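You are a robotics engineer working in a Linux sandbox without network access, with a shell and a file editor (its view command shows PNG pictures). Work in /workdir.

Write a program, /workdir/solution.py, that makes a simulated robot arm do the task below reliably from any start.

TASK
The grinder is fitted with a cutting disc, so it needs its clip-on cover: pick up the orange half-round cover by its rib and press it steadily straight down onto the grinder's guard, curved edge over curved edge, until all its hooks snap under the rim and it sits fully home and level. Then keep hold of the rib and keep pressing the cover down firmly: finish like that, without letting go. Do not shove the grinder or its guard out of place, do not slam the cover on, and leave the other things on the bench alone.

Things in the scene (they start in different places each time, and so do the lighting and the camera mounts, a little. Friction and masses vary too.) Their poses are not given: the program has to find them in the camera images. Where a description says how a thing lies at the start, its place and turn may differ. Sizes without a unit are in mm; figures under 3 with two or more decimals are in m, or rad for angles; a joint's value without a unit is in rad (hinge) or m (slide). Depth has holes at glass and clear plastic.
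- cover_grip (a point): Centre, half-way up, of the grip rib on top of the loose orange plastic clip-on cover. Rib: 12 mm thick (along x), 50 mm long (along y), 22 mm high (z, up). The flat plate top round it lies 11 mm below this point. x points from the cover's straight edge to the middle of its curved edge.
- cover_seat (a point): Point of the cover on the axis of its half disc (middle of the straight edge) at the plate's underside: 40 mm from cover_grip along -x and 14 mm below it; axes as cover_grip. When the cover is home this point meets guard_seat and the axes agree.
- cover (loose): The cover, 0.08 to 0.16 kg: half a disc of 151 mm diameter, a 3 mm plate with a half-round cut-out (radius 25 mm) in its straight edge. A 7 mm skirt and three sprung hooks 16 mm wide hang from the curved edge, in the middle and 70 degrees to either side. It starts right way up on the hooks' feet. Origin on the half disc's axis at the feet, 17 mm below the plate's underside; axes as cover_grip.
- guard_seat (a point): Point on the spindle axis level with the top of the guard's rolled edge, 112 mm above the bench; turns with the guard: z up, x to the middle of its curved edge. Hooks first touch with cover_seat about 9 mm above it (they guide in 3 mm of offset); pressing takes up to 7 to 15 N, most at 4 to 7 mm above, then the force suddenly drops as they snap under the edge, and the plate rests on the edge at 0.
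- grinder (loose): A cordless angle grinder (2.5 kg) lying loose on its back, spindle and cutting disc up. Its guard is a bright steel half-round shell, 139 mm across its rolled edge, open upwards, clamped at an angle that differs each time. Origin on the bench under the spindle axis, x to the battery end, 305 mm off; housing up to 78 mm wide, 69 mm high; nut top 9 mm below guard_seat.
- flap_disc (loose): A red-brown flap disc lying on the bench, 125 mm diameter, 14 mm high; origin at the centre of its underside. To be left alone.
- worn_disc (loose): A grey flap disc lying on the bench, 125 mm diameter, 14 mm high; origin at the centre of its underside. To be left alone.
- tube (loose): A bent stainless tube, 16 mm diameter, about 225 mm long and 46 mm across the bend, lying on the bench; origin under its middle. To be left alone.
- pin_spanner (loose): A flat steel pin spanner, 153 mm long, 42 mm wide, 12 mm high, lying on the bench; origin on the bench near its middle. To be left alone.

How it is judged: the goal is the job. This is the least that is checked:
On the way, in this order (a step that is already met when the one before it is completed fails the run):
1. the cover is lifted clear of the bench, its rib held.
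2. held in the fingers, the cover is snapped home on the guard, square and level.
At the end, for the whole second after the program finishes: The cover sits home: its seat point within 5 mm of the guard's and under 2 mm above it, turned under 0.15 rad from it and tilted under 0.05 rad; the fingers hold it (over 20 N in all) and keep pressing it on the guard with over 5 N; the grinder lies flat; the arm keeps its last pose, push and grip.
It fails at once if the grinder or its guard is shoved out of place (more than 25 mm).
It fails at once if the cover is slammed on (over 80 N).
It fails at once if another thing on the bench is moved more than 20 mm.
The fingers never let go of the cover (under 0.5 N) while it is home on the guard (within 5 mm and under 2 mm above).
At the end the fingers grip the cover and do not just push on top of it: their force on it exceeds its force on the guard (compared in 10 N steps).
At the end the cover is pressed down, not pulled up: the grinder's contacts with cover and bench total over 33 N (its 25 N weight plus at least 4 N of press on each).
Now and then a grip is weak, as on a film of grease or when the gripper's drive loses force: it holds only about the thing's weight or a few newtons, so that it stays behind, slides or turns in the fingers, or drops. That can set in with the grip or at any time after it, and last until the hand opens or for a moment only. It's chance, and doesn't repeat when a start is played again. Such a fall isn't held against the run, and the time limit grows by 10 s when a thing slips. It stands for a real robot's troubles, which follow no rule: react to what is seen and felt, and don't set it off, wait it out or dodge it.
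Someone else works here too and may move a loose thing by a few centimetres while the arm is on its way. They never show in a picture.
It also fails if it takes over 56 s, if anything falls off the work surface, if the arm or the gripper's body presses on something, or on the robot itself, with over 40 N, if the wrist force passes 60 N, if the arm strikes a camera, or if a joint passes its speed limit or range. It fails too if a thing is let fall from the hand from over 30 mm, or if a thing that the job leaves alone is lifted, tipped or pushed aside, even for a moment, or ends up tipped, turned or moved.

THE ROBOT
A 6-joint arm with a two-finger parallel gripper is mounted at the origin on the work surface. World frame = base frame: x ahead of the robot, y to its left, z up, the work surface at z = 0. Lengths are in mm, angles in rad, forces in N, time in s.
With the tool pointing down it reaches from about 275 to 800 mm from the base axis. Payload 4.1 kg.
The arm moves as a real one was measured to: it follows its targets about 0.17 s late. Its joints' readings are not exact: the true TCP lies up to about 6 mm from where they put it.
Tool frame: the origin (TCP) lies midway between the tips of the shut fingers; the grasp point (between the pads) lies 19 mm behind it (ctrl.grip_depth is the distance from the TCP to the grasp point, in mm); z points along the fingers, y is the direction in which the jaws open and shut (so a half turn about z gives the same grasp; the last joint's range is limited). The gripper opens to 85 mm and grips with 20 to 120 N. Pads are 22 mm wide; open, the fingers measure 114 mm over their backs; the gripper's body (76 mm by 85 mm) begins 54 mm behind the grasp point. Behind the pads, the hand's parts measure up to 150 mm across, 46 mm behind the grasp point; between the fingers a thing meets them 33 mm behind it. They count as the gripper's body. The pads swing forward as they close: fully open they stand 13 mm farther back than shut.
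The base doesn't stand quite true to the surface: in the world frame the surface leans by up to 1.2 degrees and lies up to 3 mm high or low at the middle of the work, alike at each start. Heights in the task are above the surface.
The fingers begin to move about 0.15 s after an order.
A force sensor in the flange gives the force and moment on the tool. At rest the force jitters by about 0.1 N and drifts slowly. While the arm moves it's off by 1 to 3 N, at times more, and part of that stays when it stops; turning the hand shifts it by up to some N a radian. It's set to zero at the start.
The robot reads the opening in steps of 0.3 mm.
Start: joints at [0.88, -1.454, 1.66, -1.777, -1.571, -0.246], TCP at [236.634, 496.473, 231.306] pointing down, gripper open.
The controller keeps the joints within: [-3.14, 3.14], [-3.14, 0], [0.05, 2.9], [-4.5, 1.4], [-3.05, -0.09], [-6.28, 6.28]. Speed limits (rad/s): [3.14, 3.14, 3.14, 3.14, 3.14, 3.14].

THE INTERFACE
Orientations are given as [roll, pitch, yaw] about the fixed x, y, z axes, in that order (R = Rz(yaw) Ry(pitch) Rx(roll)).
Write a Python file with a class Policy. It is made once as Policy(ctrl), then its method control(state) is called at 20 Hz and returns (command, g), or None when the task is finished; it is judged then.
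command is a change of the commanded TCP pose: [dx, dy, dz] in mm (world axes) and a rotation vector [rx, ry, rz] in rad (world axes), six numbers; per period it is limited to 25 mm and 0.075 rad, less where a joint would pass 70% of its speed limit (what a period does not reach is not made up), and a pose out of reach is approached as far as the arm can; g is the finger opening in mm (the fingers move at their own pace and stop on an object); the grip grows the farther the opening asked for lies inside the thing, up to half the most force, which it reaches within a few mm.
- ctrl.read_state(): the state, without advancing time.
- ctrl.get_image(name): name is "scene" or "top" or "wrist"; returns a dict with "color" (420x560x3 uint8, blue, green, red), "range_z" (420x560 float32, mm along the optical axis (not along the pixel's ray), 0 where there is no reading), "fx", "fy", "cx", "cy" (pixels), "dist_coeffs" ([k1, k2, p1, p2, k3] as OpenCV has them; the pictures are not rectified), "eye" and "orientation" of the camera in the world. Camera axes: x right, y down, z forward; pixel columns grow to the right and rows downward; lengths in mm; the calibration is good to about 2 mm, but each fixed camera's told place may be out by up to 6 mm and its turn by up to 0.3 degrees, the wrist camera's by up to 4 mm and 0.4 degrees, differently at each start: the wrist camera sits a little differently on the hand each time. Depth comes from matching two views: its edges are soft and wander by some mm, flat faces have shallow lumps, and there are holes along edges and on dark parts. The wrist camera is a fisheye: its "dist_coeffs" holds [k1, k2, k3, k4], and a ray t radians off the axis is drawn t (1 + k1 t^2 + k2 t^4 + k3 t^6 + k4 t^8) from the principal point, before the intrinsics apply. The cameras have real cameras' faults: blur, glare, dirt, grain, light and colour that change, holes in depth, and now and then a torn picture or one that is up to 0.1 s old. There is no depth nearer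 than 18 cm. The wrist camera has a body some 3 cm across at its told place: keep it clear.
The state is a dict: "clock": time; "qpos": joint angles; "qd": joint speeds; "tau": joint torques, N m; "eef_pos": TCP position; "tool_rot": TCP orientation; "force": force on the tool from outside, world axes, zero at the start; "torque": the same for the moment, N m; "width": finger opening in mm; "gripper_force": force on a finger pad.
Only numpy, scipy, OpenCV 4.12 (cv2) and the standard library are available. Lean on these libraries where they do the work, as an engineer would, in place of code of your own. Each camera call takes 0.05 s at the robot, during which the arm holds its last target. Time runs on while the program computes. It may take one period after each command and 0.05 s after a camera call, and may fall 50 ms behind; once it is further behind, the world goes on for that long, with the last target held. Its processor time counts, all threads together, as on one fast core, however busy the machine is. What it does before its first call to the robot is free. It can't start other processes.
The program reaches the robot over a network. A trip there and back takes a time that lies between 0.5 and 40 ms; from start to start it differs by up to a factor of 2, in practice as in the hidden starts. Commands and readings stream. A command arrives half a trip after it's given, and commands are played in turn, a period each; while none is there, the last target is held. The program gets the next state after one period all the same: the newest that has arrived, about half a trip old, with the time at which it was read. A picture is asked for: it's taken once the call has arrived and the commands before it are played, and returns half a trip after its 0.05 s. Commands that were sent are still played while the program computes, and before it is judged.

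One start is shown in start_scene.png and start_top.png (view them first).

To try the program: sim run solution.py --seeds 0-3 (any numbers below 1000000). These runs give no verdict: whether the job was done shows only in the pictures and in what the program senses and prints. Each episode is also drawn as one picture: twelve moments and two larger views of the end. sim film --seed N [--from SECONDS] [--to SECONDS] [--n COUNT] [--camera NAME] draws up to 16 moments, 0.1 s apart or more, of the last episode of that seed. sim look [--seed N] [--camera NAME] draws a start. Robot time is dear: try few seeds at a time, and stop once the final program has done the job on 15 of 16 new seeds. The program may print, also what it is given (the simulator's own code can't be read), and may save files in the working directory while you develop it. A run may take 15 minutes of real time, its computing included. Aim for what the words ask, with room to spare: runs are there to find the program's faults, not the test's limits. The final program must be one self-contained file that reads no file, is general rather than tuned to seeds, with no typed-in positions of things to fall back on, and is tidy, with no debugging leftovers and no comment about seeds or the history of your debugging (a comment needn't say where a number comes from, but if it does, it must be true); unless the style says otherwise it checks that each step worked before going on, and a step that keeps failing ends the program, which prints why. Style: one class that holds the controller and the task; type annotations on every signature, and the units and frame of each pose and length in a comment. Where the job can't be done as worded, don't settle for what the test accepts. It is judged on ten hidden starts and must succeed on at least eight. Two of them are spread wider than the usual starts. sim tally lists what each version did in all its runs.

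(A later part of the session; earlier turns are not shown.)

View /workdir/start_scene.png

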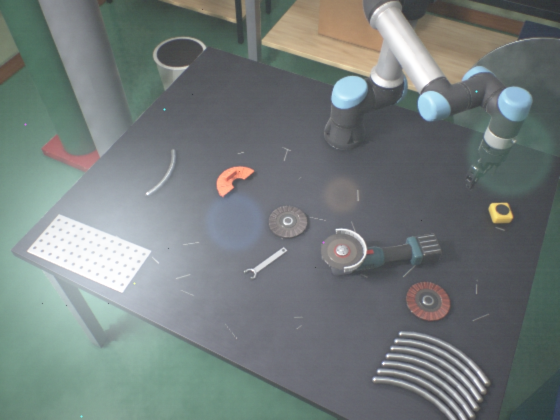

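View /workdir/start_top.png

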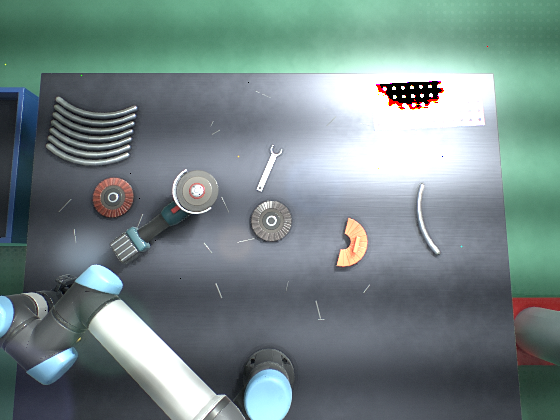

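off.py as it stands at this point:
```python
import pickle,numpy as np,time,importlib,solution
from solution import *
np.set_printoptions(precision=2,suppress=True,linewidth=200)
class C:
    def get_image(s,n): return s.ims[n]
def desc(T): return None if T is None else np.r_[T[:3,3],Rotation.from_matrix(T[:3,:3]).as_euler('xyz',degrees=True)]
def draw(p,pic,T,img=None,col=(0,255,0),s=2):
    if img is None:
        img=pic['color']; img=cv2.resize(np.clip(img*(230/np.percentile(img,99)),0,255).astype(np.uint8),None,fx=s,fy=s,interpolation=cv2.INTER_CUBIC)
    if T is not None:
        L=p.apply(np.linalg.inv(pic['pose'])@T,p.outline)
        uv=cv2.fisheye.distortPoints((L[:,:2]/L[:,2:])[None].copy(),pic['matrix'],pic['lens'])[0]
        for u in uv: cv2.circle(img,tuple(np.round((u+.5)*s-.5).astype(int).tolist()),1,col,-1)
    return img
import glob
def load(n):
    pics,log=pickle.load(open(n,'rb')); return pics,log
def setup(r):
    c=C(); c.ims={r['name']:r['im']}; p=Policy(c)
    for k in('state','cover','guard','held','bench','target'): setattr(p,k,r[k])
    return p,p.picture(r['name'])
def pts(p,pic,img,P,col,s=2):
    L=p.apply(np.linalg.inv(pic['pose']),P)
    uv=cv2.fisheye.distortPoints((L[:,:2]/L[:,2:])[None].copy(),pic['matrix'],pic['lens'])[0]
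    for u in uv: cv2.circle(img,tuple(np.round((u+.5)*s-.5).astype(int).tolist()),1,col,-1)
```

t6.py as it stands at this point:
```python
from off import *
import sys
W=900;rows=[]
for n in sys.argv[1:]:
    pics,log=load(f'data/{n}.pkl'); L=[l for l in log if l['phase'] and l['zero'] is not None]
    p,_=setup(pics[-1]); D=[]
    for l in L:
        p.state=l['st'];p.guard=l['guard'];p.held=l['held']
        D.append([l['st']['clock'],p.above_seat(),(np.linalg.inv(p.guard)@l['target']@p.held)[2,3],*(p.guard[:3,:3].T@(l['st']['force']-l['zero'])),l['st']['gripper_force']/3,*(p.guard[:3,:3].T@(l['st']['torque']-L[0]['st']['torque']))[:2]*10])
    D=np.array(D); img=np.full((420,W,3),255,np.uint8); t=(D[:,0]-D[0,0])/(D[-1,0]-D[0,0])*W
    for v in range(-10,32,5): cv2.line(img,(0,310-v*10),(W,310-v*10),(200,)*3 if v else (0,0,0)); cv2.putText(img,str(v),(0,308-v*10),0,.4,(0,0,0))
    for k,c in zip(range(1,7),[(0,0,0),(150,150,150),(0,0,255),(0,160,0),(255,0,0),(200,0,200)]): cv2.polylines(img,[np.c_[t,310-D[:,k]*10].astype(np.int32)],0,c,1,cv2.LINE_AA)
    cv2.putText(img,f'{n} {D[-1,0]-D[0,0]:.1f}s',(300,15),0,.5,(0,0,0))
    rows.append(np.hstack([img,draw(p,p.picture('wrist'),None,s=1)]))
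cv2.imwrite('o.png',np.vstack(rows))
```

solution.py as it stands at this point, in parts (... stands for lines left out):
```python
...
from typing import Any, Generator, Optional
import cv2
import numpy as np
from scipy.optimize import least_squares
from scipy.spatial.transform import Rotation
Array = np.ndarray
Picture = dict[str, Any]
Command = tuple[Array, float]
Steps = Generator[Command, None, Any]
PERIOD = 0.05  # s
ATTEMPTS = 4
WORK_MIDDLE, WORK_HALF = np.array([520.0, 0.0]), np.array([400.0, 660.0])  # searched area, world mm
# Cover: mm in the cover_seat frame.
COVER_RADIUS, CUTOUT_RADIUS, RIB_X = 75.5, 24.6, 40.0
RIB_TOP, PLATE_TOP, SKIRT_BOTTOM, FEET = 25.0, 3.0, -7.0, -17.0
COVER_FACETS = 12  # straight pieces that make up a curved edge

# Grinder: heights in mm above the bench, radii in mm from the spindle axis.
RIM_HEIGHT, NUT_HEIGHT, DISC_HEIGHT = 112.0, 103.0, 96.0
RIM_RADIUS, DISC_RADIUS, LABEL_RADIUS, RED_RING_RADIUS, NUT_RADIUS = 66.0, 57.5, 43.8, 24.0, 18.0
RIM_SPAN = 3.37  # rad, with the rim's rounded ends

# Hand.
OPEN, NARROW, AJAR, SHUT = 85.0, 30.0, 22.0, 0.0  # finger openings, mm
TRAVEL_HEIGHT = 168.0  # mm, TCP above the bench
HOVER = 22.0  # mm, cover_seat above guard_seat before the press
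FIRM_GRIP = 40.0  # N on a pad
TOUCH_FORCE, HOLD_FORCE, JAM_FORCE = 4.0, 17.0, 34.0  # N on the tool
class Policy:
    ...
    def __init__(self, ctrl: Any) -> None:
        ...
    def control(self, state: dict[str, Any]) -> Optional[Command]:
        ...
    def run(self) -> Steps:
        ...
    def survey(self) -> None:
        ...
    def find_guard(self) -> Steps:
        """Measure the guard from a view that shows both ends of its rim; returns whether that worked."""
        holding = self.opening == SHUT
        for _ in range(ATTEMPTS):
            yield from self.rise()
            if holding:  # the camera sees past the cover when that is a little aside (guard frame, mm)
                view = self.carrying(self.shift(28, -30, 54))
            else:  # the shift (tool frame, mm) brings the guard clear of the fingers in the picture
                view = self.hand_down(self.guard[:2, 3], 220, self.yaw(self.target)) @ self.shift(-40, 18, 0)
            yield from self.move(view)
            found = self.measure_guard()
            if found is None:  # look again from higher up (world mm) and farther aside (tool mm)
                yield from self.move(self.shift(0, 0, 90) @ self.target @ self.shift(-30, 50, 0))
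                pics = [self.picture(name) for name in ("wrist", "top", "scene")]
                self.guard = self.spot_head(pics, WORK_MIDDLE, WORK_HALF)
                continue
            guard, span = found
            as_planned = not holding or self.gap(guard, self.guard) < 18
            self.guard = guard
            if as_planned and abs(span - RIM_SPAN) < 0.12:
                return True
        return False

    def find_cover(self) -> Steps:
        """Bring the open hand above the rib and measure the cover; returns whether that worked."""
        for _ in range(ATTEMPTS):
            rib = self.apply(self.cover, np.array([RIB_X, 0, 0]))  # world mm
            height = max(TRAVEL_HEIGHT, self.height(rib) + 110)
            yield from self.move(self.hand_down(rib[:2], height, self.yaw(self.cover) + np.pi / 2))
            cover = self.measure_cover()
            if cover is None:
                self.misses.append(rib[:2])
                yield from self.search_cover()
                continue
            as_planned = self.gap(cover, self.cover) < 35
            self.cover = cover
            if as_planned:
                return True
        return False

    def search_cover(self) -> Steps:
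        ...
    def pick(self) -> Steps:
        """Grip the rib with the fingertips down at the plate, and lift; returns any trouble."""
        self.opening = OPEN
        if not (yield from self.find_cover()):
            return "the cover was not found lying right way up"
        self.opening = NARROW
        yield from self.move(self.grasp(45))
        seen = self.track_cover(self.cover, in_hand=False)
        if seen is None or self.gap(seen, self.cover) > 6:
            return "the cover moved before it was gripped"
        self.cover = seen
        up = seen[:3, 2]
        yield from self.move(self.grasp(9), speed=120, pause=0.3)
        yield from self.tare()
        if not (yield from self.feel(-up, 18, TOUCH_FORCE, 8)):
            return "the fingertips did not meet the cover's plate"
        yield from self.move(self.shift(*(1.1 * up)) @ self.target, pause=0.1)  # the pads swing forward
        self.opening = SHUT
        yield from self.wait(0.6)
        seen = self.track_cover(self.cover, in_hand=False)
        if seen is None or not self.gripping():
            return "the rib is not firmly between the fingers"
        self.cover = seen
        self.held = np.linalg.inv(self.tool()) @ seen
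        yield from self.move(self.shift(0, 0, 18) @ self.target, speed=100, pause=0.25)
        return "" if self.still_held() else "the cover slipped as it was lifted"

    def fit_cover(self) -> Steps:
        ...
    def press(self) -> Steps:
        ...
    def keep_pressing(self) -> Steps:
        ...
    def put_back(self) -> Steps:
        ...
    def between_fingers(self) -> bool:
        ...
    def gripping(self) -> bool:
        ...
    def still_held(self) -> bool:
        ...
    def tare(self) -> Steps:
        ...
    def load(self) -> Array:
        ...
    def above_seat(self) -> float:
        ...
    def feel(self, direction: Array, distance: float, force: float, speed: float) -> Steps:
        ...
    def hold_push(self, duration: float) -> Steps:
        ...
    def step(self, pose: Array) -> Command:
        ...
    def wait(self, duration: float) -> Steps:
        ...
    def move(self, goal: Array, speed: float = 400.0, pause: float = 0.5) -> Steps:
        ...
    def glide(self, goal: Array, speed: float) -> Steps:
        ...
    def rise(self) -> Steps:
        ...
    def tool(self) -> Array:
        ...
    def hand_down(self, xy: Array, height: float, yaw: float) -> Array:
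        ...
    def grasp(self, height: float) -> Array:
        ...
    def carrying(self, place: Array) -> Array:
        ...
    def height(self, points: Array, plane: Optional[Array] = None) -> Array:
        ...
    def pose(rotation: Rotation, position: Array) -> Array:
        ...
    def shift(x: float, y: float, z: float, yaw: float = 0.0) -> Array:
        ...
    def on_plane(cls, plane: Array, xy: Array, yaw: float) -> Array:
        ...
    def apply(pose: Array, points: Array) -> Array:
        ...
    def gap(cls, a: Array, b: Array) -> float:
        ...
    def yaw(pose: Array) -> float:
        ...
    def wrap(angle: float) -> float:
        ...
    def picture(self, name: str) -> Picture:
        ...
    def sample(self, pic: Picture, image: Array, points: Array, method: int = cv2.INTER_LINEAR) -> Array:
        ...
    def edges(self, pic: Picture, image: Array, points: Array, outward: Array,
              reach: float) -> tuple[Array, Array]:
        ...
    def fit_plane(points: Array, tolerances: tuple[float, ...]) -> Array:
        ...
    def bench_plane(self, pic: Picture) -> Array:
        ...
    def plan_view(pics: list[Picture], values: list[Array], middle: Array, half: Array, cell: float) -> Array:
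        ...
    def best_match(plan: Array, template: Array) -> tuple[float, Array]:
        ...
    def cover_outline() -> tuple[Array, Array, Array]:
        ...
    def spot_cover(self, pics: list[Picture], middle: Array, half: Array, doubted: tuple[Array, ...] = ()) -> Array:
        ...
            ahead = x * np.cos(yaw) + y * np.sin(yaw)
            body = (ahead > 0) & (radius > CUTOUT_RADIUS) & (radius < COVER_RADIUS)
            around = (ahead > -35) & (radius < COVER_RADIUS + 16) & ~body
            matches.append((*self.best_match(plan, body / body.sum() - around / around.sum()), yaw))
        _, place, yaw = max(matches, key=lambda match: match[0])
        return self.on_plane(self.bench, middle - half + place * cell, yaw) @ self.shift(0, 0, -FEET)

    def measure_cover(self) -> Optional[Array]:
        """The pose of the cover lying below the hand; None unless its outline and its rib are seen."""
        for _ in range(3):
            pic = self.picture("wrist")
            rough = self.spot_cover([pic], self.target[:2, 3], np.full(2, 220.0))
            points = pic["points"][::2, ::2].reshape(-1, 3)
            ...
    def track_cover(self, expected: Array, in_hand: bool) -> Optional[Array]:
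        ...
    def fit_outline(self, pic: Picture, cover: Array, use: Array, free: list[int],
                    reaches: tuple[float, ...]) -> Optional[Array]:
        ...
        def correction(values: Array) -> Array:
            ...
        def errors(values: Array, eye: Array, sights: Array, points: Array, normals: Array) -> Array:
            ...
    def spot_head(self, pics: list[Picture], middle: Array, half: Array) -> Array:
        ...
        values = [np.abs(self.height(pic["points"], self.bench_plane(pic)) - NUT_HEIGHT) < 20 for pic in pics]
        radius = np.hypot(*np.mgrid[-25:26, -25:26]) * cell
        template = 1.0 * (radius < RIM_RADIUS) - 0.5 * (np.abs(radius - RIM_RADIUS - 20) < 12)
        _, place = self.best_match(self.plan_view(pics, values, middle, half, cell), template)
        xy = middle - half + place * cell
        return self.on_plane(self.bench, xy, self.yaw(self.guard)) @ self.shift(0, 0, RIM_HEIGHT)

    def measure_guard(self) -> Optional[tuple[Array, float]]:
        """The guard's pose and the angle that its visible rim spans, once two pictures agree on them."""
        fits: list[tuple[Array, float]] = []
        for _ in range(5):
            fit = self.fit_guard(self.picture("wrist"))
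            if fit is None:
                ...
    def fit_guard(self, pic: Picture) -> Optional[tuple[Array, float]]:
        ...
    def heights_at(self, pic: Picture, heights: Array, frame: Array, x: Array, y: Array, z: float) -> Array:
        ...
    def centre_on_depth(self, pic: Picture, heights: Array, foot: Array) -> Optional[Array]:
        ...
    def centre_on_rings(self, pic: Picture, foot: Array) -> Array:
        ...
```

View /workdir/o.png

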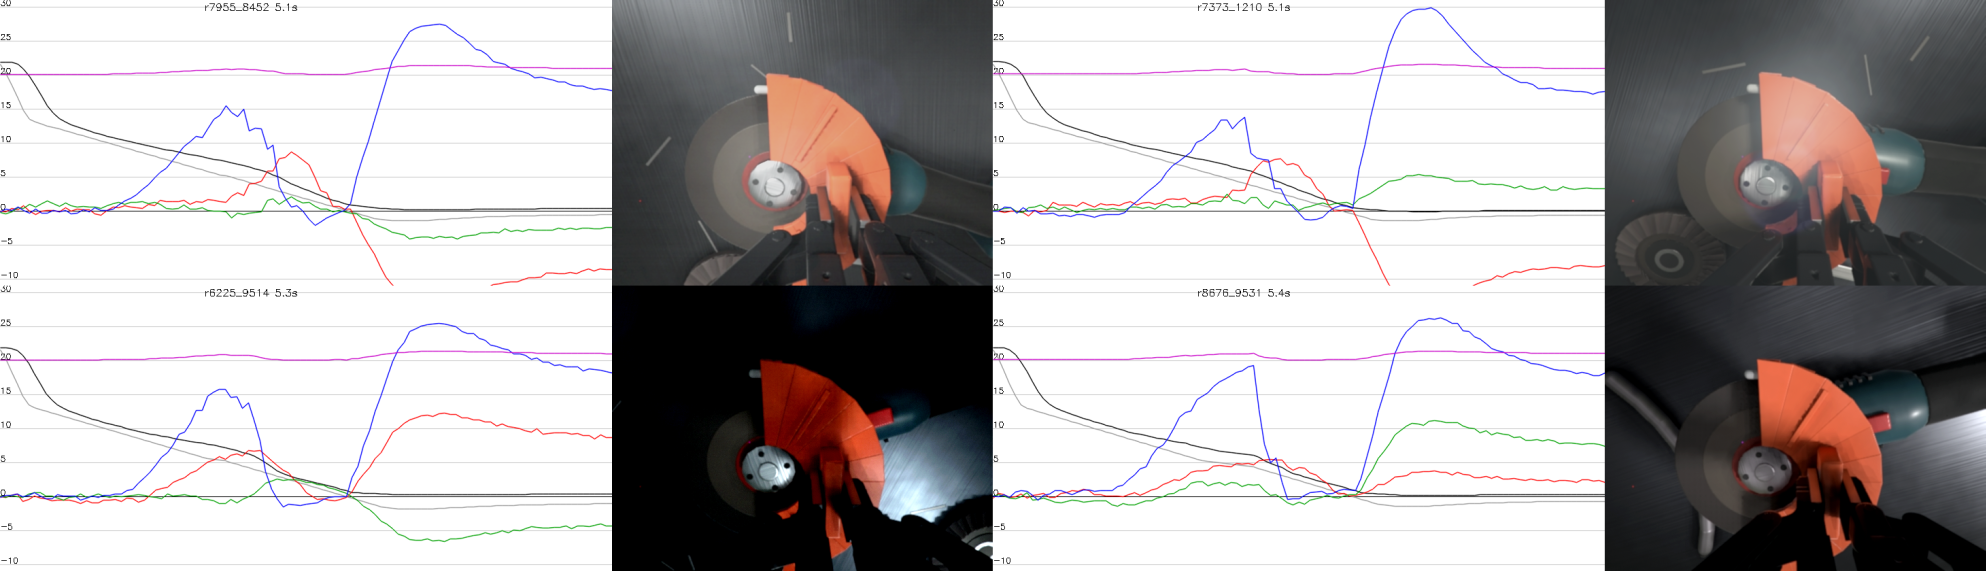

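```bash
cd /workdir; sed -i "s/_pk.dump((s.pics,s.log)/_pk.dump((s.pics[:14]+s.pics[14:][-14:],s.log)/" wrap.txt; cat solution.py wrap.txt | sed "s/\['clock'\]<55/['clock']<10/" > dev.py; sim run dev.py --seeds 11 | tail -8; python3 t6.py r6333_8204 r7211_696 r9930_8097 r5889_8567 r9416_359 r7266_9445 r9915_8544 r9915_8544; python3 -c "
import cv2,numpy as np
a=cv2.imread('o.png');h=len(a)//2;cv2.imwrite('o.png',cv2.resize(np.hstack([a[:h],a[h:]]),None,fx=.68,fy=.68,interpolation=cv2.INTER_AREA))"
cat > t7.py <<'E'
from off import *
import sys
o=[]
for n in sys.argv[1:]:
    pics,log=load(f'data/{n}.pkl'); r=[r for r in pics if r['tag'].startswith('measure_guard')][-1]
    p,pic=setup(r); keep=[]
    f0=p.centre_on_rings
    p.centre_on_rings=lambda pic,foot:(keep.append(foot),f0(pic,foot))[1]
    g,_=p.fit_guard(pic); print(n,desc(np.linalg.inv(g)@keep[0])[:2])
    H=p.height(pic['points'],p.bench_plane(pic))
    hz=cv2.applyColorMap(np.clip((np.nan_to_num(H)-75)*6,0,255).astype(np.uint8),cv2.COLORMAP_TURBO); hz[np.isnan(H)]=0
    ims=[draw(p,pic,p.tool()@p.held),cv2.resize(hz,None,fx=2,fy=2,interpolation=0)]
    a=np.radians(np.arange(0,360,4))
    for im in ims:
        for rad,z in((57.5,-16),(43.8,-16),(24,-16),(66,-2)): pts(p,pic,im,p.apply(g,np.c_[rad*np.cos(a),rad*np.sin(a),0*a+z]),(255,0,255))
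    o.append(np.vstack([i[50:650,120:620] for i in ims]))
cv2.imwrite('o2.png',np.hstack(o))
E
python3 t7.py r6333_8204 r9930_8097 r9416_359 r9915_8544
```

View /workdir/o.png

View /workdir/o2.png

```text
  peaks (forces smoothed over 0.04 s; joint_speed as a share of its limit): {'wrist_N': 1.21, 'joint_speed': 0.52}
  printed:
    [2.9] guard ([468.4, 34.5, 114.2, -0.3, 0.4, 43.6], 3.35, 0.8)
    [6.0] cover None
    [8.9] cover None
    saved r6931_8702
seed 11 drawn, picture: /workdir/pics/film_28_11.png
1 run
r6333_8204 [-3.46  0.64]
r9930_8097 [-3.26  1.23]
r9416_359 [-3.36  0.76]
r9915_8544 [-3.73  0.63]
```

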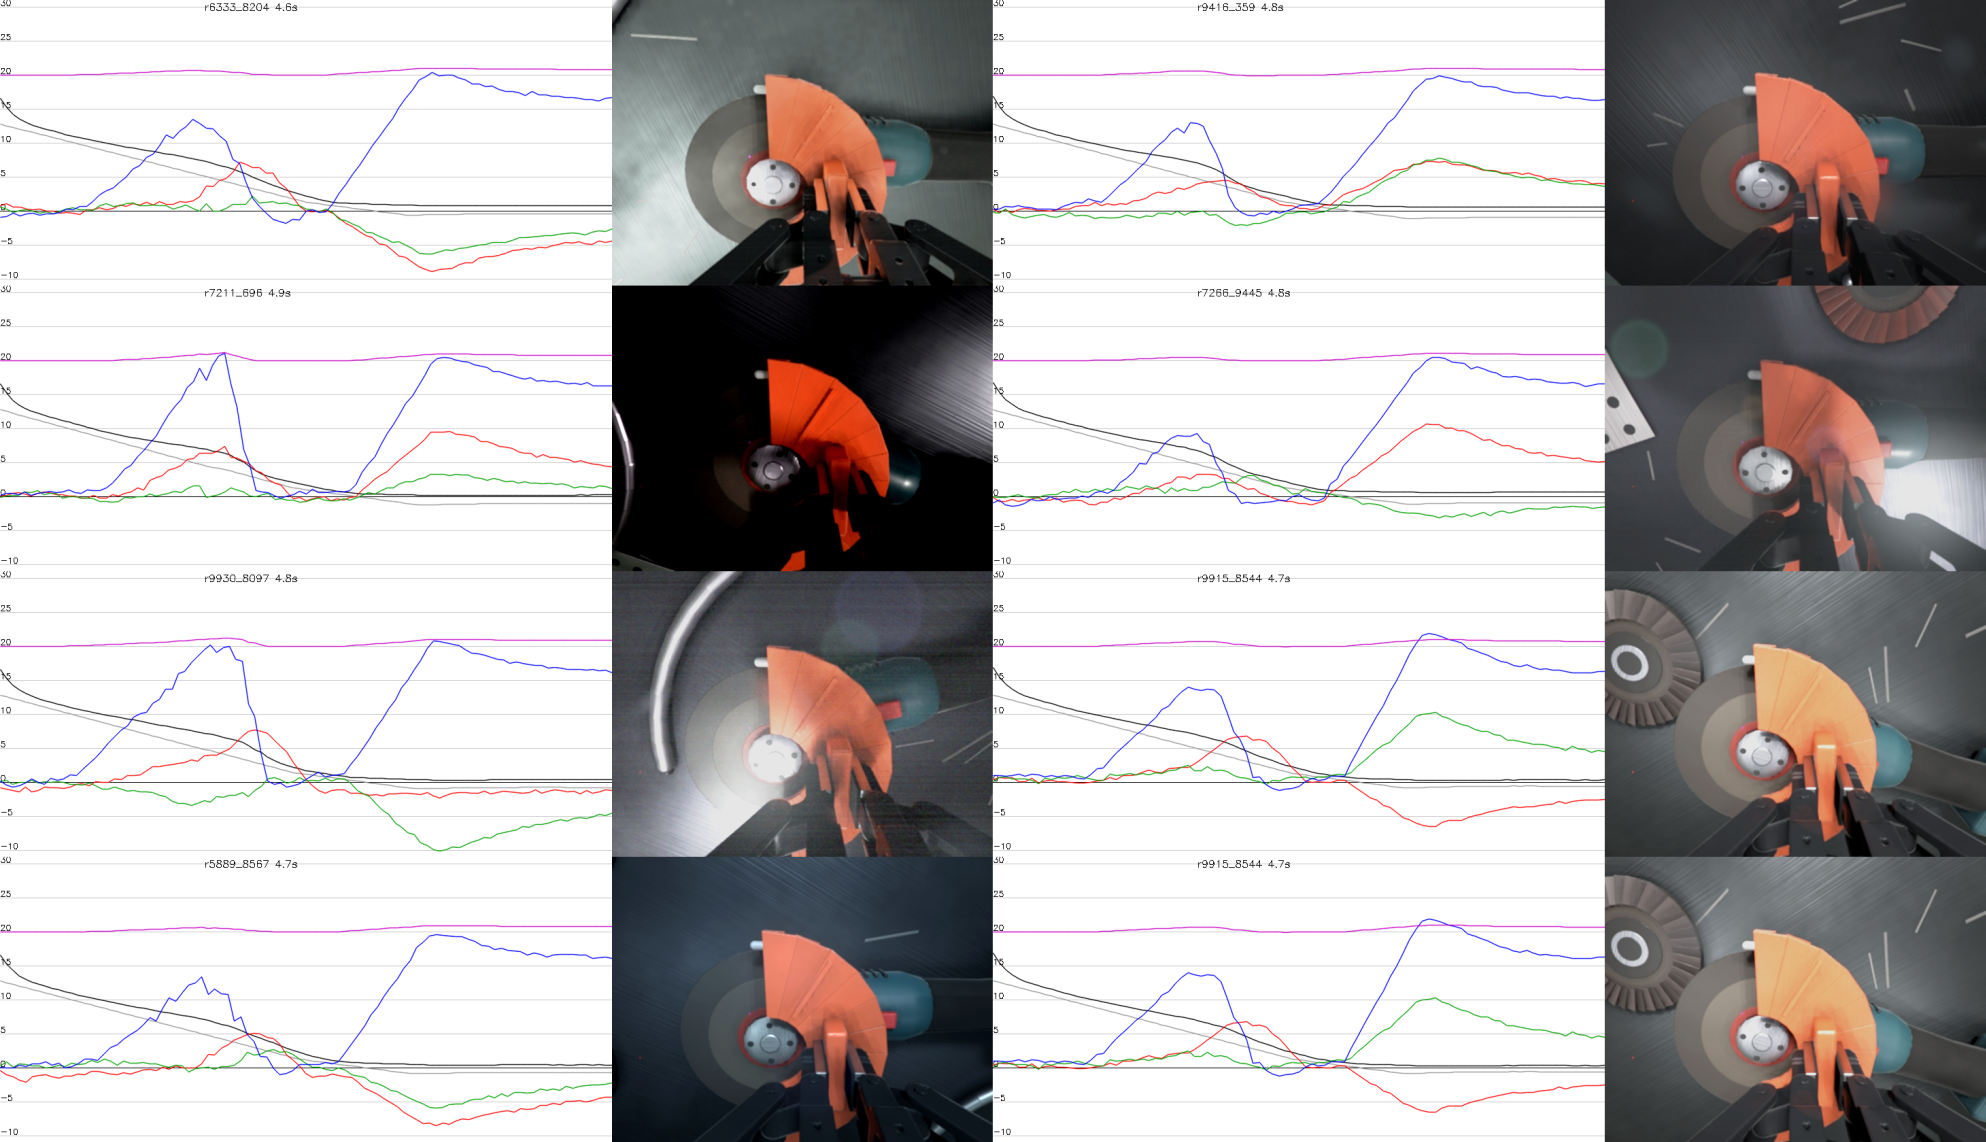

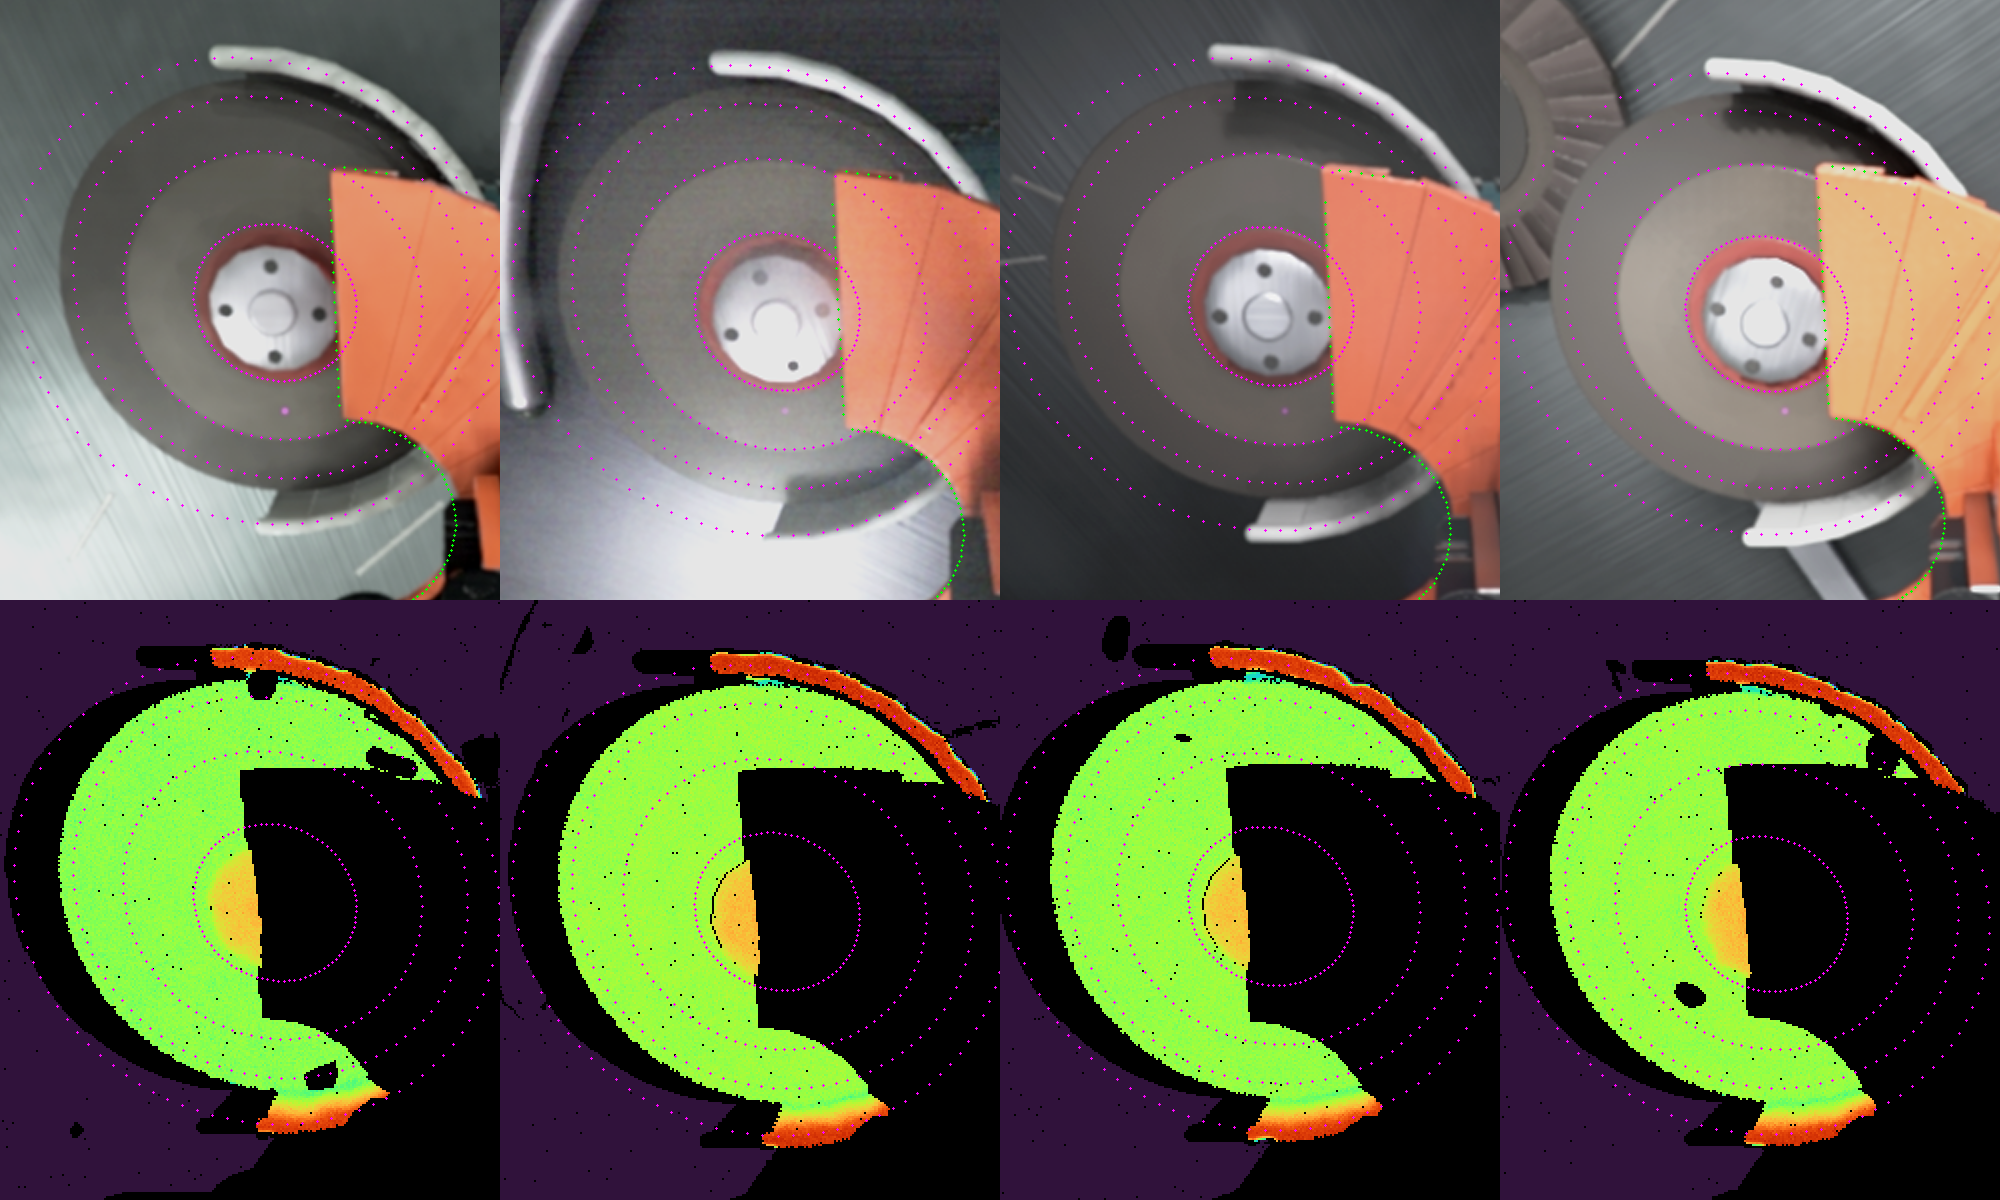

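```bash
cd /workdir; sed -i 's/= 66.0, 57.5, 43.8/= 66.3, 62.5, 43.8/' solution.py; cat > t8.py <<'E'
from off import *
for n in sorted(glob.glob('data/r*.pkl')):
    try: pics,log=load(n)
    except Exception: continue
    out=[]
    for r in pics:
        if not r['tag'].startswith('measure_guard'): continue
        p,pic=setup(r); keep=[]; f0=p.centre_on_rings
        p.centre_on_rings=lambda pic,foot:(keep.append(foot),f0(pic,foot))[1]
        g,sp=p.fit_guard(pic); out.append(np.r_[desc(np.linalg.inv(g)@keep[0])[:2],sp])
    print(n,*out)
E
python3 t8.py; cat > t9.py <<'E'
from off import *
pics,log=load('data/r6931_8702.pkl'); o=[]
for r in pics:
    p,pic=setup(r)
    if r['tag'].startswith('measure_guard') or len(o)>=9: continue
    im=pic['color'].copy()
    if r['tag'].startswith('measure_cover'):
        T=p.spot_cover([pic], p.target[:2, 3], np.full(2, 220.0)); im=draw(p,pic,T,im,s=1); print(desc(T),desc(p.cover))
        if len(o) in(2,):
            H=p.height(pic['points'],p.bench_plane(pic)); o.append(cv2.applyColorMap(np.clip(np.nan_to_num(H)*5,0,255).astype(np.uint8),cv2.COLORMAP_TURBO))
    o.append(im)
cv2.imwrite('o.png',np.vstack([np.hstack(o[i:i+3]) for i in (0,3,6)]))
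E
python3 t9.py
```

View /workdir/o.png

```text
data/r5889_8567.pkl [-0.26  0.08  3.37] [-0.28  0.17  3.38] [-0.2   0.12  3.38] [-0.19  0.2   3.36]
data/r6225_9514.pkl [ 0.32 -0.5   3.34] [ 0.38 -0.48  3.34] [0.03 0.19 3.38] [-0.01  0.19  3.36]
data/r6333_8204.pkl [-0.02  0.65  3.38] [-0.03  0.66  3.38] [0.03 0.25 3.38] [-0.15  0.13  3.37]
data/r6931_8702.pkl [0.72 0.63 3.35] [0.87 0.58 3.34]
data/r7211_696.pkl [ 1.26 -0.14  3.33] [1.22 0.11 3.33] [-0.57  0.02  3.39] [-0.57  0.07  3.38]
data/r7266_9445.pkl [ 0.48 -0.49  3.33] [ 0.48 -0.39  3.35] [-0.36  0.26  3.37] [-0.35  0.23  3.39]
data/r7373_1210.pkl [0.51 0.65 3.37] [0.47 0.64 3.39] [0.03 0.25 3.37] [-0.    0.21  3.38]
data/r7955_8452.pkl [0.1  0.42 3.35] [0.18 0.37 3.36] [ 0.13 -0.03  3.38] [ 0.05 -0.05  3.37]
data/r8676_9531.pkl [0.62 0.68 3.37] [0.74 0.58 3.36] [-0.14  0.33  3.38] [-0.24  0.24  3.37]
data/r9416_359.pkl [ 0.85 -0.74  3.34] [ 0.96 -0.78  3.32] [-0.24  0.04  3.39] [-0.26  0.07  3.38]
data/r9915_8544.pkl [0.64 0.19 3.33] [0.74 0.28 3.33] [-0.04  0.05  3.38] [0.   0.07 3.36]
data/r9930_8097.pkl [-0.19  0.15  3.37] [-0.08  0.    3.39] [-0.11  0.29  3.36] [-0.12  0.32  3.38]
[ 431.3  -316.09   23.27    0.65    0.03  100.  ] [ 420.19 -323.96   23.42    0.65    0.03  100.  ]
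[ 431.3  -316.09   23.27    0.65    0.03  100.  ] [ 420.19 -323.96   23.42    0.65    0.03  100.  ]
[ 431.3  -316.09   23.27    0.65    0.03  100.  ] [ 420.19 -323.96   23.42    0.65    0.03  100.  ]
```

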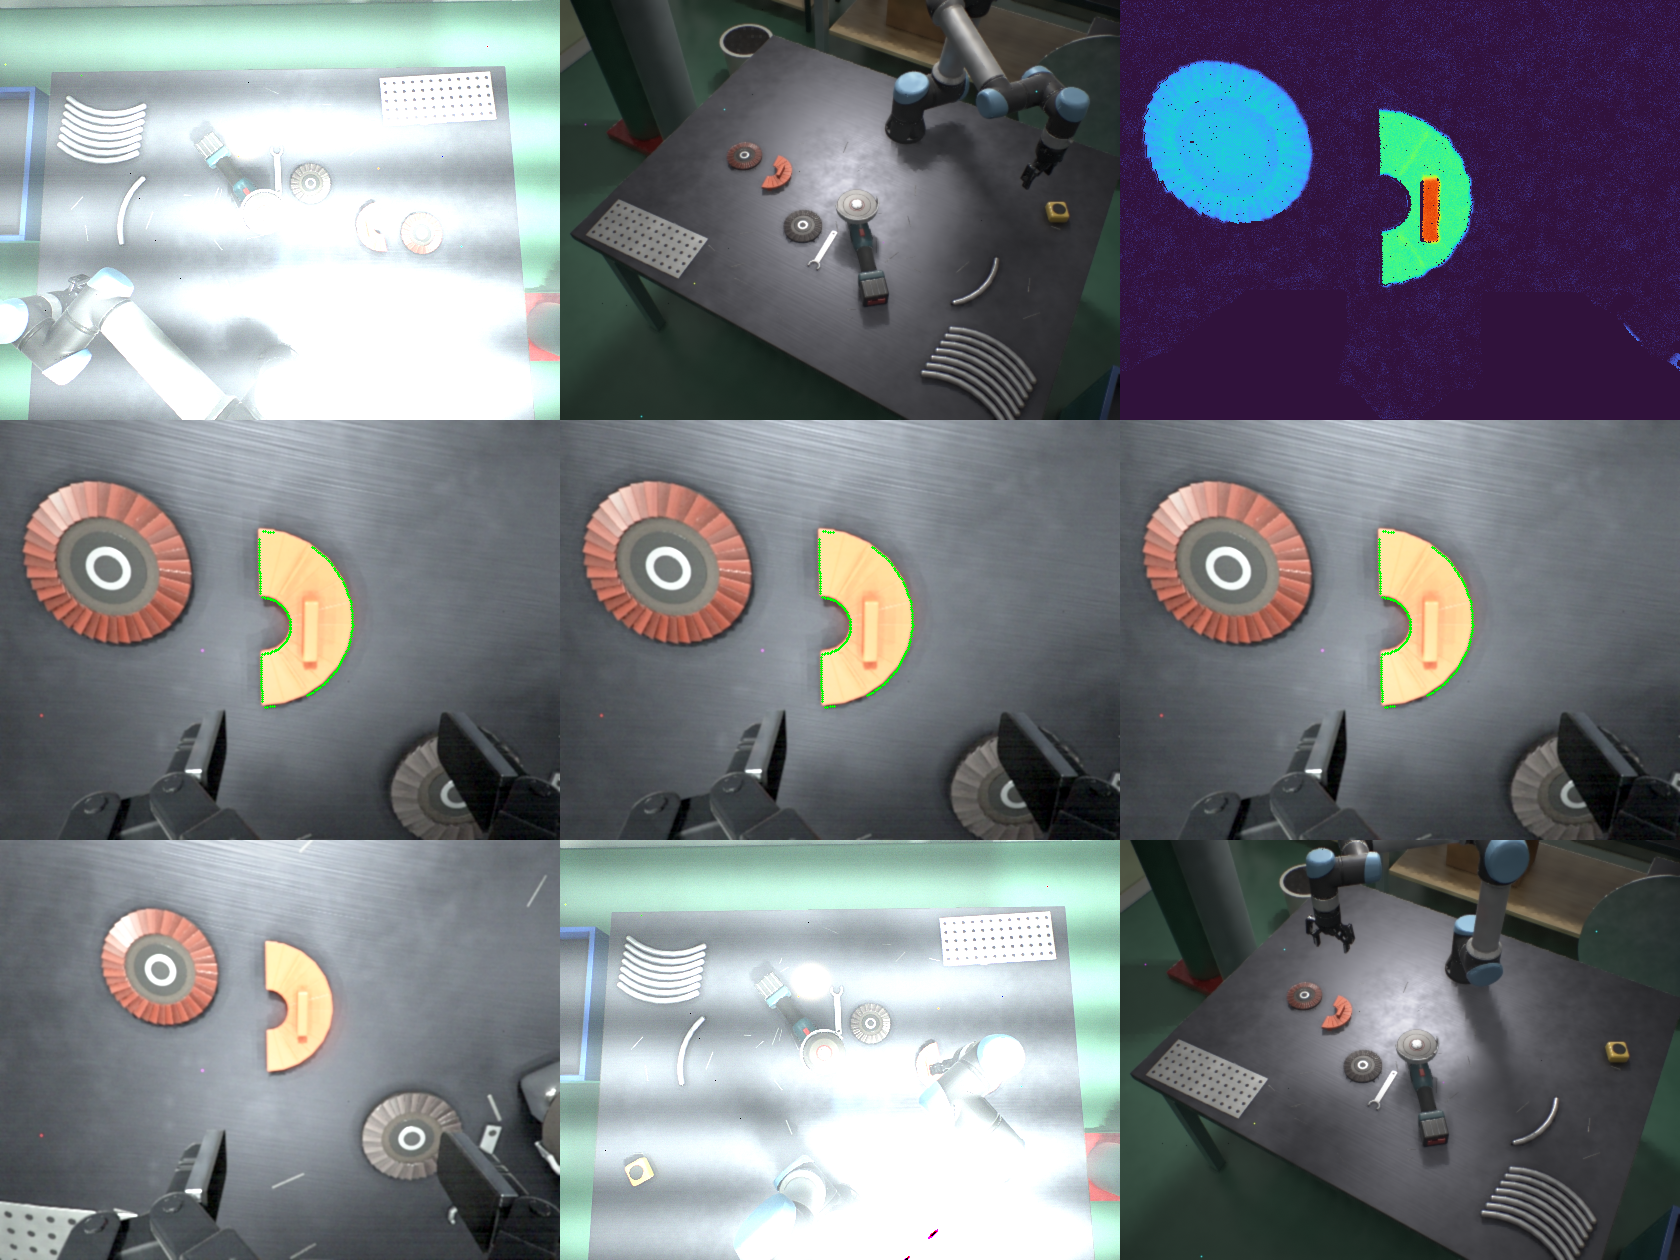

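```bash
cd /workdir; cat > t10.py <<'E'
from off import *
def feats(c):
    c=c.astype(np.float32); L=255*(c/255)**2.2
    return dict(red=c[...,2]-.5*(c[...,0]+c[...,1]), lin=L[...,2]-.5*(L[...,0]+L[...,1]), gb=c[...,1]-c[...,0], lgb=L[...,1]-L[...,0], rb=c[...,2]-c[...,0], lrb=L[...,2]-L[...,0])
def swell(p,pic,F,cover,use):
    outward=p.outward[use]
    eye,points=p.apply(np.linalg.inv(cover),pic['pose'][:3,3]),p.outline[use].copy()
    facing=np.sum((eye-points)*outward,1)>0; points[facing,2]=np.where(p.skirted[use],SKIRT_BOTTOM,0)[facing]
    o,s=p.edges(pic,F,p.apply(cover,points),outward@cover[:3,:3].T,4)
    A=np.c_[outward[:,:2],(points[:,0]*outward[:,1]-points[:,1]*outward[:,0])/75,np.ones(len(o))]
    f=least_squares(lambda x:A@x-o,np.zeros(4),loss='cauchy',f_scale=.3)
    return f'{f.x[3]:5.2f}({f.x[0]:4.1f},{f.x[1]:4.1f})/{np.mean(abs(f.fun)<.4):.2f}'
print(list(feats(np.zeros((1,1,3)))))
for n in sorted(glob.glob('data/r*.pkl')):
    try: pics,log=load(n)
    except Exception: continue
    print(n)
    r=[r for r in pics if r['tag'].startswith('measure_cover')][0]; p,pic=setup(r); T=p.measure_cover()
    if T is None: T=p.on_plane(p.bench_plane(pic),np.array([432.3,-321]),np.radians(100.2))@p.shift(0,0,17)
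    print('  far ',*[swell(p,pic,F,T,np.ones(len(p.outline),bool)) for F in feats(pic['color']).values()])
    TT=[r for r in pics if r['tag'].startswith('track_cover')]
    for r in TT[2:3]+TT[-1:]:
        p,pic=setup(r); print('  hand',*[swell(p,pic,F,p.tool()@p.held,p.outline[:,1]>np.where(p.skirted,0,17)) for F in feats(pic['color']).values()], p.sample(pic,pic['color'],p.apply(p.tool()@p.held,np.array([[[15,50,3.]]])))[0,0])
E
python3 t10.py
```

```text
['red', 'lin', 'gb', 'lgb', 'rb', 'lrb']
data/r5889_8567.pkl
  far   0.01( 0.0,-0.0)/0.96 -0.57(-0.0, 0.1)/0.96 -0.13(-0.0,-0.0)/0.88 -0.62(-0.0, 0.1)/0.88 -0.00( 0.0,-0.0)/0.96 -0.58(-0.0, 0.1)/0.96
  hand -0.40( 0.2, 0.2)/1.00 -0.73( 0.2, 0.3)/1.00 -0.46( 0.2, 0.2)/0.99 -0.74( 0.2, 0.2)/1.00 -0.41( 0.2, 0.2)/1.00 -0.73( 0.2, 0.3)/1.00 [ 90.36 101.36 168.  ]
  hand -0.33( 0.3,-0.1)/0.91 -0.60( 0.3,-0.1)/0.95 -0.45( 0.3,-0.1)/0.95 -0.62( 0.3,-0.1)/0.99 -0.34( 0.3,-0.1)/0.93 -0.60( 0.3,-0.1)/0.95 [ 76.    90.86 160.91]
data/r6225_9514.pkl
  far   0.03( 0.0, 0.0)/0.96 -0.71( 0.1, 0.2)/0.91 -0.35( 0.1, 0.1)/0.82 -0.80( 0.1, 0.2)/0.86 -0.05( 0.0, 0.0)/0.98 -0.71( 0.1, 0.2)/0.91
  hand -0.31( 0.4,-0.3)/1.00 -0.67( 0.4,-0.2)/1.00 -0.55( 0.4,-0.2)/1.00 -0.73( 0.4,-0.2)/0.96 -0.35( 0.4,-0.3)/1.00 -0.68( 0.4,-0.2)/1.00 [ 8.34 17.   52.34]
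  hand -0.56( 0.6,-0.5)/0.94 -0.85( 0.9,-0.9)/0.91 -0.62( 0.7,-1.0)/0.74 -0.68( 1.1,-1.5)/0.77 -0.56( 0.6,-0.6)/0.95 -0.83( 0.9,-0.9)/0.94 [ 0.    2.45 26.45]
data/r6333_8204.pkl
  far   0.61(-0.4,-0.1)/0.82  0.13(-0.3,-0.0)/0.79 -0.28(-0.4,-0.0)/0.89 -0.63(-0.3,-0.0)/0.94  0.52(-0.4,-0.1)/0.82  0.06(-0.3,-0.0)/0.80
  hand -0.22( 0.1, 0.1)/0.96 -0.48( 0.2, 0.2)/0.95 -0.73( 0.2,-0.0)/1.00 -0.92( 0.3, 0.1)/0.99 -0.28( 0.1, 0.1)/0.96 -0.53( 0.2, 0.1)/0.95 [160.87 222.83 255.  ]
  hand -0.73( 0.3,-0.0)/0.93 -0.86( 0.3,-0.2)/0.91 -0.96( 0.3,-0.1)/0.93 -0.91( 0.2,-0.3)/0.94 -0.75( 0.3,-0.0)/0.91 -0.88( 0.3,-0.3)/0.91 [ 89.44 135.01 249.44]
data/r6931_8702.pkl
  far  -2.29( 0.8, 0.1)/0.44 -2.52( 0.7, 0.2)/0.47  0.06( 3.4, 0.9)/0.80 -0.02( 3.3, 1.0)/0.76  0.51( 3.7, 0.9)/0.59  0.37( 3.7, 1.0)/0.64
data/r7211_696.pkl
  far   0.23(-0.1, 0.0)/0.96 -0.55(-0.1, 0.2)/0.91 -0.20(-0.2, 0.1)/0.85 -0.66(-0.1, 0.2)/0.90  0.15(-0.2, 0.0)/0.94 -0.55(-0.1, 0.2)/0.91
  hand -0.14( 0.1,-0.0)/1.00 -0.60( 0.3,-0.2)/0.99 -0.39( 0.2,-0.1)/0.98 -0.69( 0.3,-0.2)/0.96 -0.17( 0.1,-0.0)/1.00 -0.61( 0.3,-0.2)/0.99 [ 6.96 19.82 65.82]
  hand -0.25( 0.4,-0.1)/0.98 -0.54( 0.5,-0.2)/0.93 -0.22( 0.4,-0.3)/0.95 -0.23( 0.6,-0.8)/0.95 -0.24( 0.4,-0.1)/0.96 -0.51( 0.5,-0.2)/0.93 [ 6.   18.59 62.75]
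data/r7266_9445.pkl
  far  -0.02(-0.0,-0.0)/0.95 -0.55(-0.0,-0.1)/0.93 -0.38( 0.1,-0.0)/0.87 -0.73(-0.0,-0.1)/0.90 -0.06( 0.0,-0.0)/0.95 -0.56(-0.0,-0.1)/0.93
  hand -0.75( 0.7,-0.3)/0.93 -1.01( 0.7,-0.3)/0.93 -0.91( 0.7,-0.3)/0.93 -1.09( 0.8,-0.3)/0.94 -0.77( 0.7,-0.3)/0.93 -1.01( 0.7,-0.3)/0.93 [118.62 150.88 255.  ]
  hand -0.77( 0.9,-0.4)/0.91 -0.89( 1.0,-0.6)/0.89 -0.93( 0.9,-0.4)/0.91 -0.85( 0.9,-0.7)/0.93 -0.78( 0.9,-0.4)/0.91 -0.89( 1.0,-0.6)/0.89 [ 80.03 101.18 194.81]
data/r7373_1210.pkl
  far   0.18(-0.2, 0.1)/0.85 -0.19(-0.2, 0.2)/0.87 -0.21(-0.1, 0.1)/0.82 -0.39(-0.1, 0.2)/0.83  0.14(-0.1, 0.1)/0.85 -0.21(-0.2, 0.2)/0.87
  hand -0.20( 0.0, 0.2)/1.00 -0.36(-0.0, 0.2)/0.99 -0.34( 0.0, 0.2)/0.99 -0.41( 0.0, 0.2)/0.99 -0.21( 0.0, 0.2)/1.00 -0.37(-0.0, 0.2)/0.99 [176.55 191.89 252.  ]
  hand -0.00( 0.1,-0.1)/0.98 -0.15( 0.1,-0.0)/0.96 -0.22( 0.1,-0.0)/0.99 -0.26( 0.1, 0.0)/0.99 -0.02( 0.1,-0.1)/0.96 -0.16( 0.1,-0.0)/0.98 [175.03 195.03 255.  ]
data/r7955_8452.pkl
  far   0.54(-0.4,-0.0)/0.82  0.03(-0.4, 0.0)/0.81 -0.15(-0.4,-0.0)/0.94 -0.46(-0.3,-0.0)/0.92  0.47(-0.4,-0.0)/0.82 -0.01(-0.4, 0.0)/0.81
  hand -0.23(-0.1, 0.2)/0.95 -0.43(-0.1, 0.3)/0.95 -0.61( 0.0, 0.1)/0.99 -0.70( 0.0, 0.2)/0.99 -0.27(-0.1, 0.2)/0.95 -0.46(-0.1, 0.3)/0.95 [166.81 200.5  255.  ]
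  hand -0.18( 0.0, 0.1)/0.95 -0.27(-0.2, 0.1)/0.96 -0.55( 0.1, 0.0)/1.00 -0.56(-0.0,-0.0)/0.99 -0.22( 0.0, 0.1)/0.96 -0.30(-0.1, 0.1)/0.98 [159.   196.64 255.  ]
data/r8676_9531.pkl
  far   0.13( 0.0,-0.0)/0.98 -0.56( 0.1, 0.1)/0.99 -0.00( 0.0,-0.0)/0.96 -0.57( 0.2, 0.1)/0.95  0.11( 0.0,-0.0)/0.98 -0.56( 0.1, 0.1)/0.99
  hand -0.43( 0.2, 0.2)/1.00 -0.77( 0.2, 0.3)/1.00 -0.48( 0.2, 0.2)/1.00 -0.77( 0.3, 0.3)/0.99 -0.44( 0.2, 0.2)/1.00 -0.77( 0.2, 0.3)/1.00 [ 60.    87.   187.94]
  hand -0.50( 0.4,-0.1)/0.96 -0.64( 0.4,-0.2)/0.93 -0.57( 0.4,-0.0)/0.93 -0.50( 0.4,-0.3)/0.93 -0.51( 0.4,-0.1)/0.93 -0.62( 0.4,-0.2)/0.93 [ 56.    84.76 183.95]
data/r9416_359.pkl
  far  -0.08(-0.0, 0.0)/0.96 -0.62( 0.1,-0.1)/0.97 -0.27(-0.0, 0.1)/0.93 -0.65( 0.1,-0.1)/0.95 -0.10(-0.0, 0.0)/0.96 -0.63( 0.1,-0.1)/0.97
  hand -0.56( 0.3, 0.3)/1.00 -0.72( 0.4, 0.2)/0.96 -0.70( 0.3, 0.3)/0.95 -0.68( 0.3, 0.3)/0.95 -0.58( 0.3, 0.3)/1.00 -0.72( 0.4, 0.3)/0.96 [ 64.14  88.14 181.  ]
  hand -0.48( 0.2, 0.7)/0.94 -0.66( 0.2, 0.8)/0.95 -0.61( 0.2, 0.7)/1.00 -0.67( 0.2, 0.7)/0.99 -0.49( 0.2, 0.7)/0.94 -0.66( 0.2, 0.8)/0.95 [113.   139.53 243.  ]
data/r9915_8544.pkl
  far   0.18( 0.0,-0.0)/0.97 -0.30( 0.0,-0.1)/0.95 -0.25( 0.1, 0.1)/0.93 -0.52( 0.1,-0.0)/0.93  0.13( 0.0,-0.0)/0.97 -0.32( 0.0,-0.1)/0.96
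  hand -0.41( 0.4,-0.2)/0.99 -0.65( 0.4,-0.3)/0.98 -0.55( 0.4,-0.2)/0.98 -0.63( 0.4,-0.3)/0.95 -0.43( 0.4,-0.2)/0.99 -0.65( 0.4,-0.3)/0.96 [101.48 139.48 251.48]
  hand  0.12( 0.2, 0.0)/0.94 -0.06( 0.3,-0.0)/0.99 -0.41( 0.3,-0.1)/1.00 -0.51( 0.4,-0.1)/0.99  0.05( 0.2, 0.0)/0.95 -0.11( 0.3,-0.0)/0.99 [139.5  200.69 255.  ]
data/r9930_8097.pkl
  far   0.78(-0.7,-0.3)/0.80  0.47(-0.7,-0.2)/0.75 -0.09(-0.7,-0.2)/0.71 -0.29(-0.7,-0.2)/0.77  0.69(-0.7,-0.3)/0.77  0.40(-0.7,-0.2)/0.74
  hand  0.13(-0.2, 0.1)/1.00 -0.04(-0.2, 0.2)/1.00 -0.36( 0.0, 0.0)/0.99 -0.47( 0.0, 0.1)/1.00  0.07(-0.1, 0.1)/1.00 -0.09(-0.2, 0.2)/1.00 [196.19 219.42 255.  ]
  hand -0.15(-0.2,-0.3)/0.80 -0.31(-0.2,-0.3)/0.79 -0.54( 0.0, 0.0)/0.83 -0.59( 0.1,-0.1)/0.90 -0.21(-0.1,-0.3)/0.80 -0.35(-0.2,-0.2)/0.81 [148.78 170.22 253.91]
```

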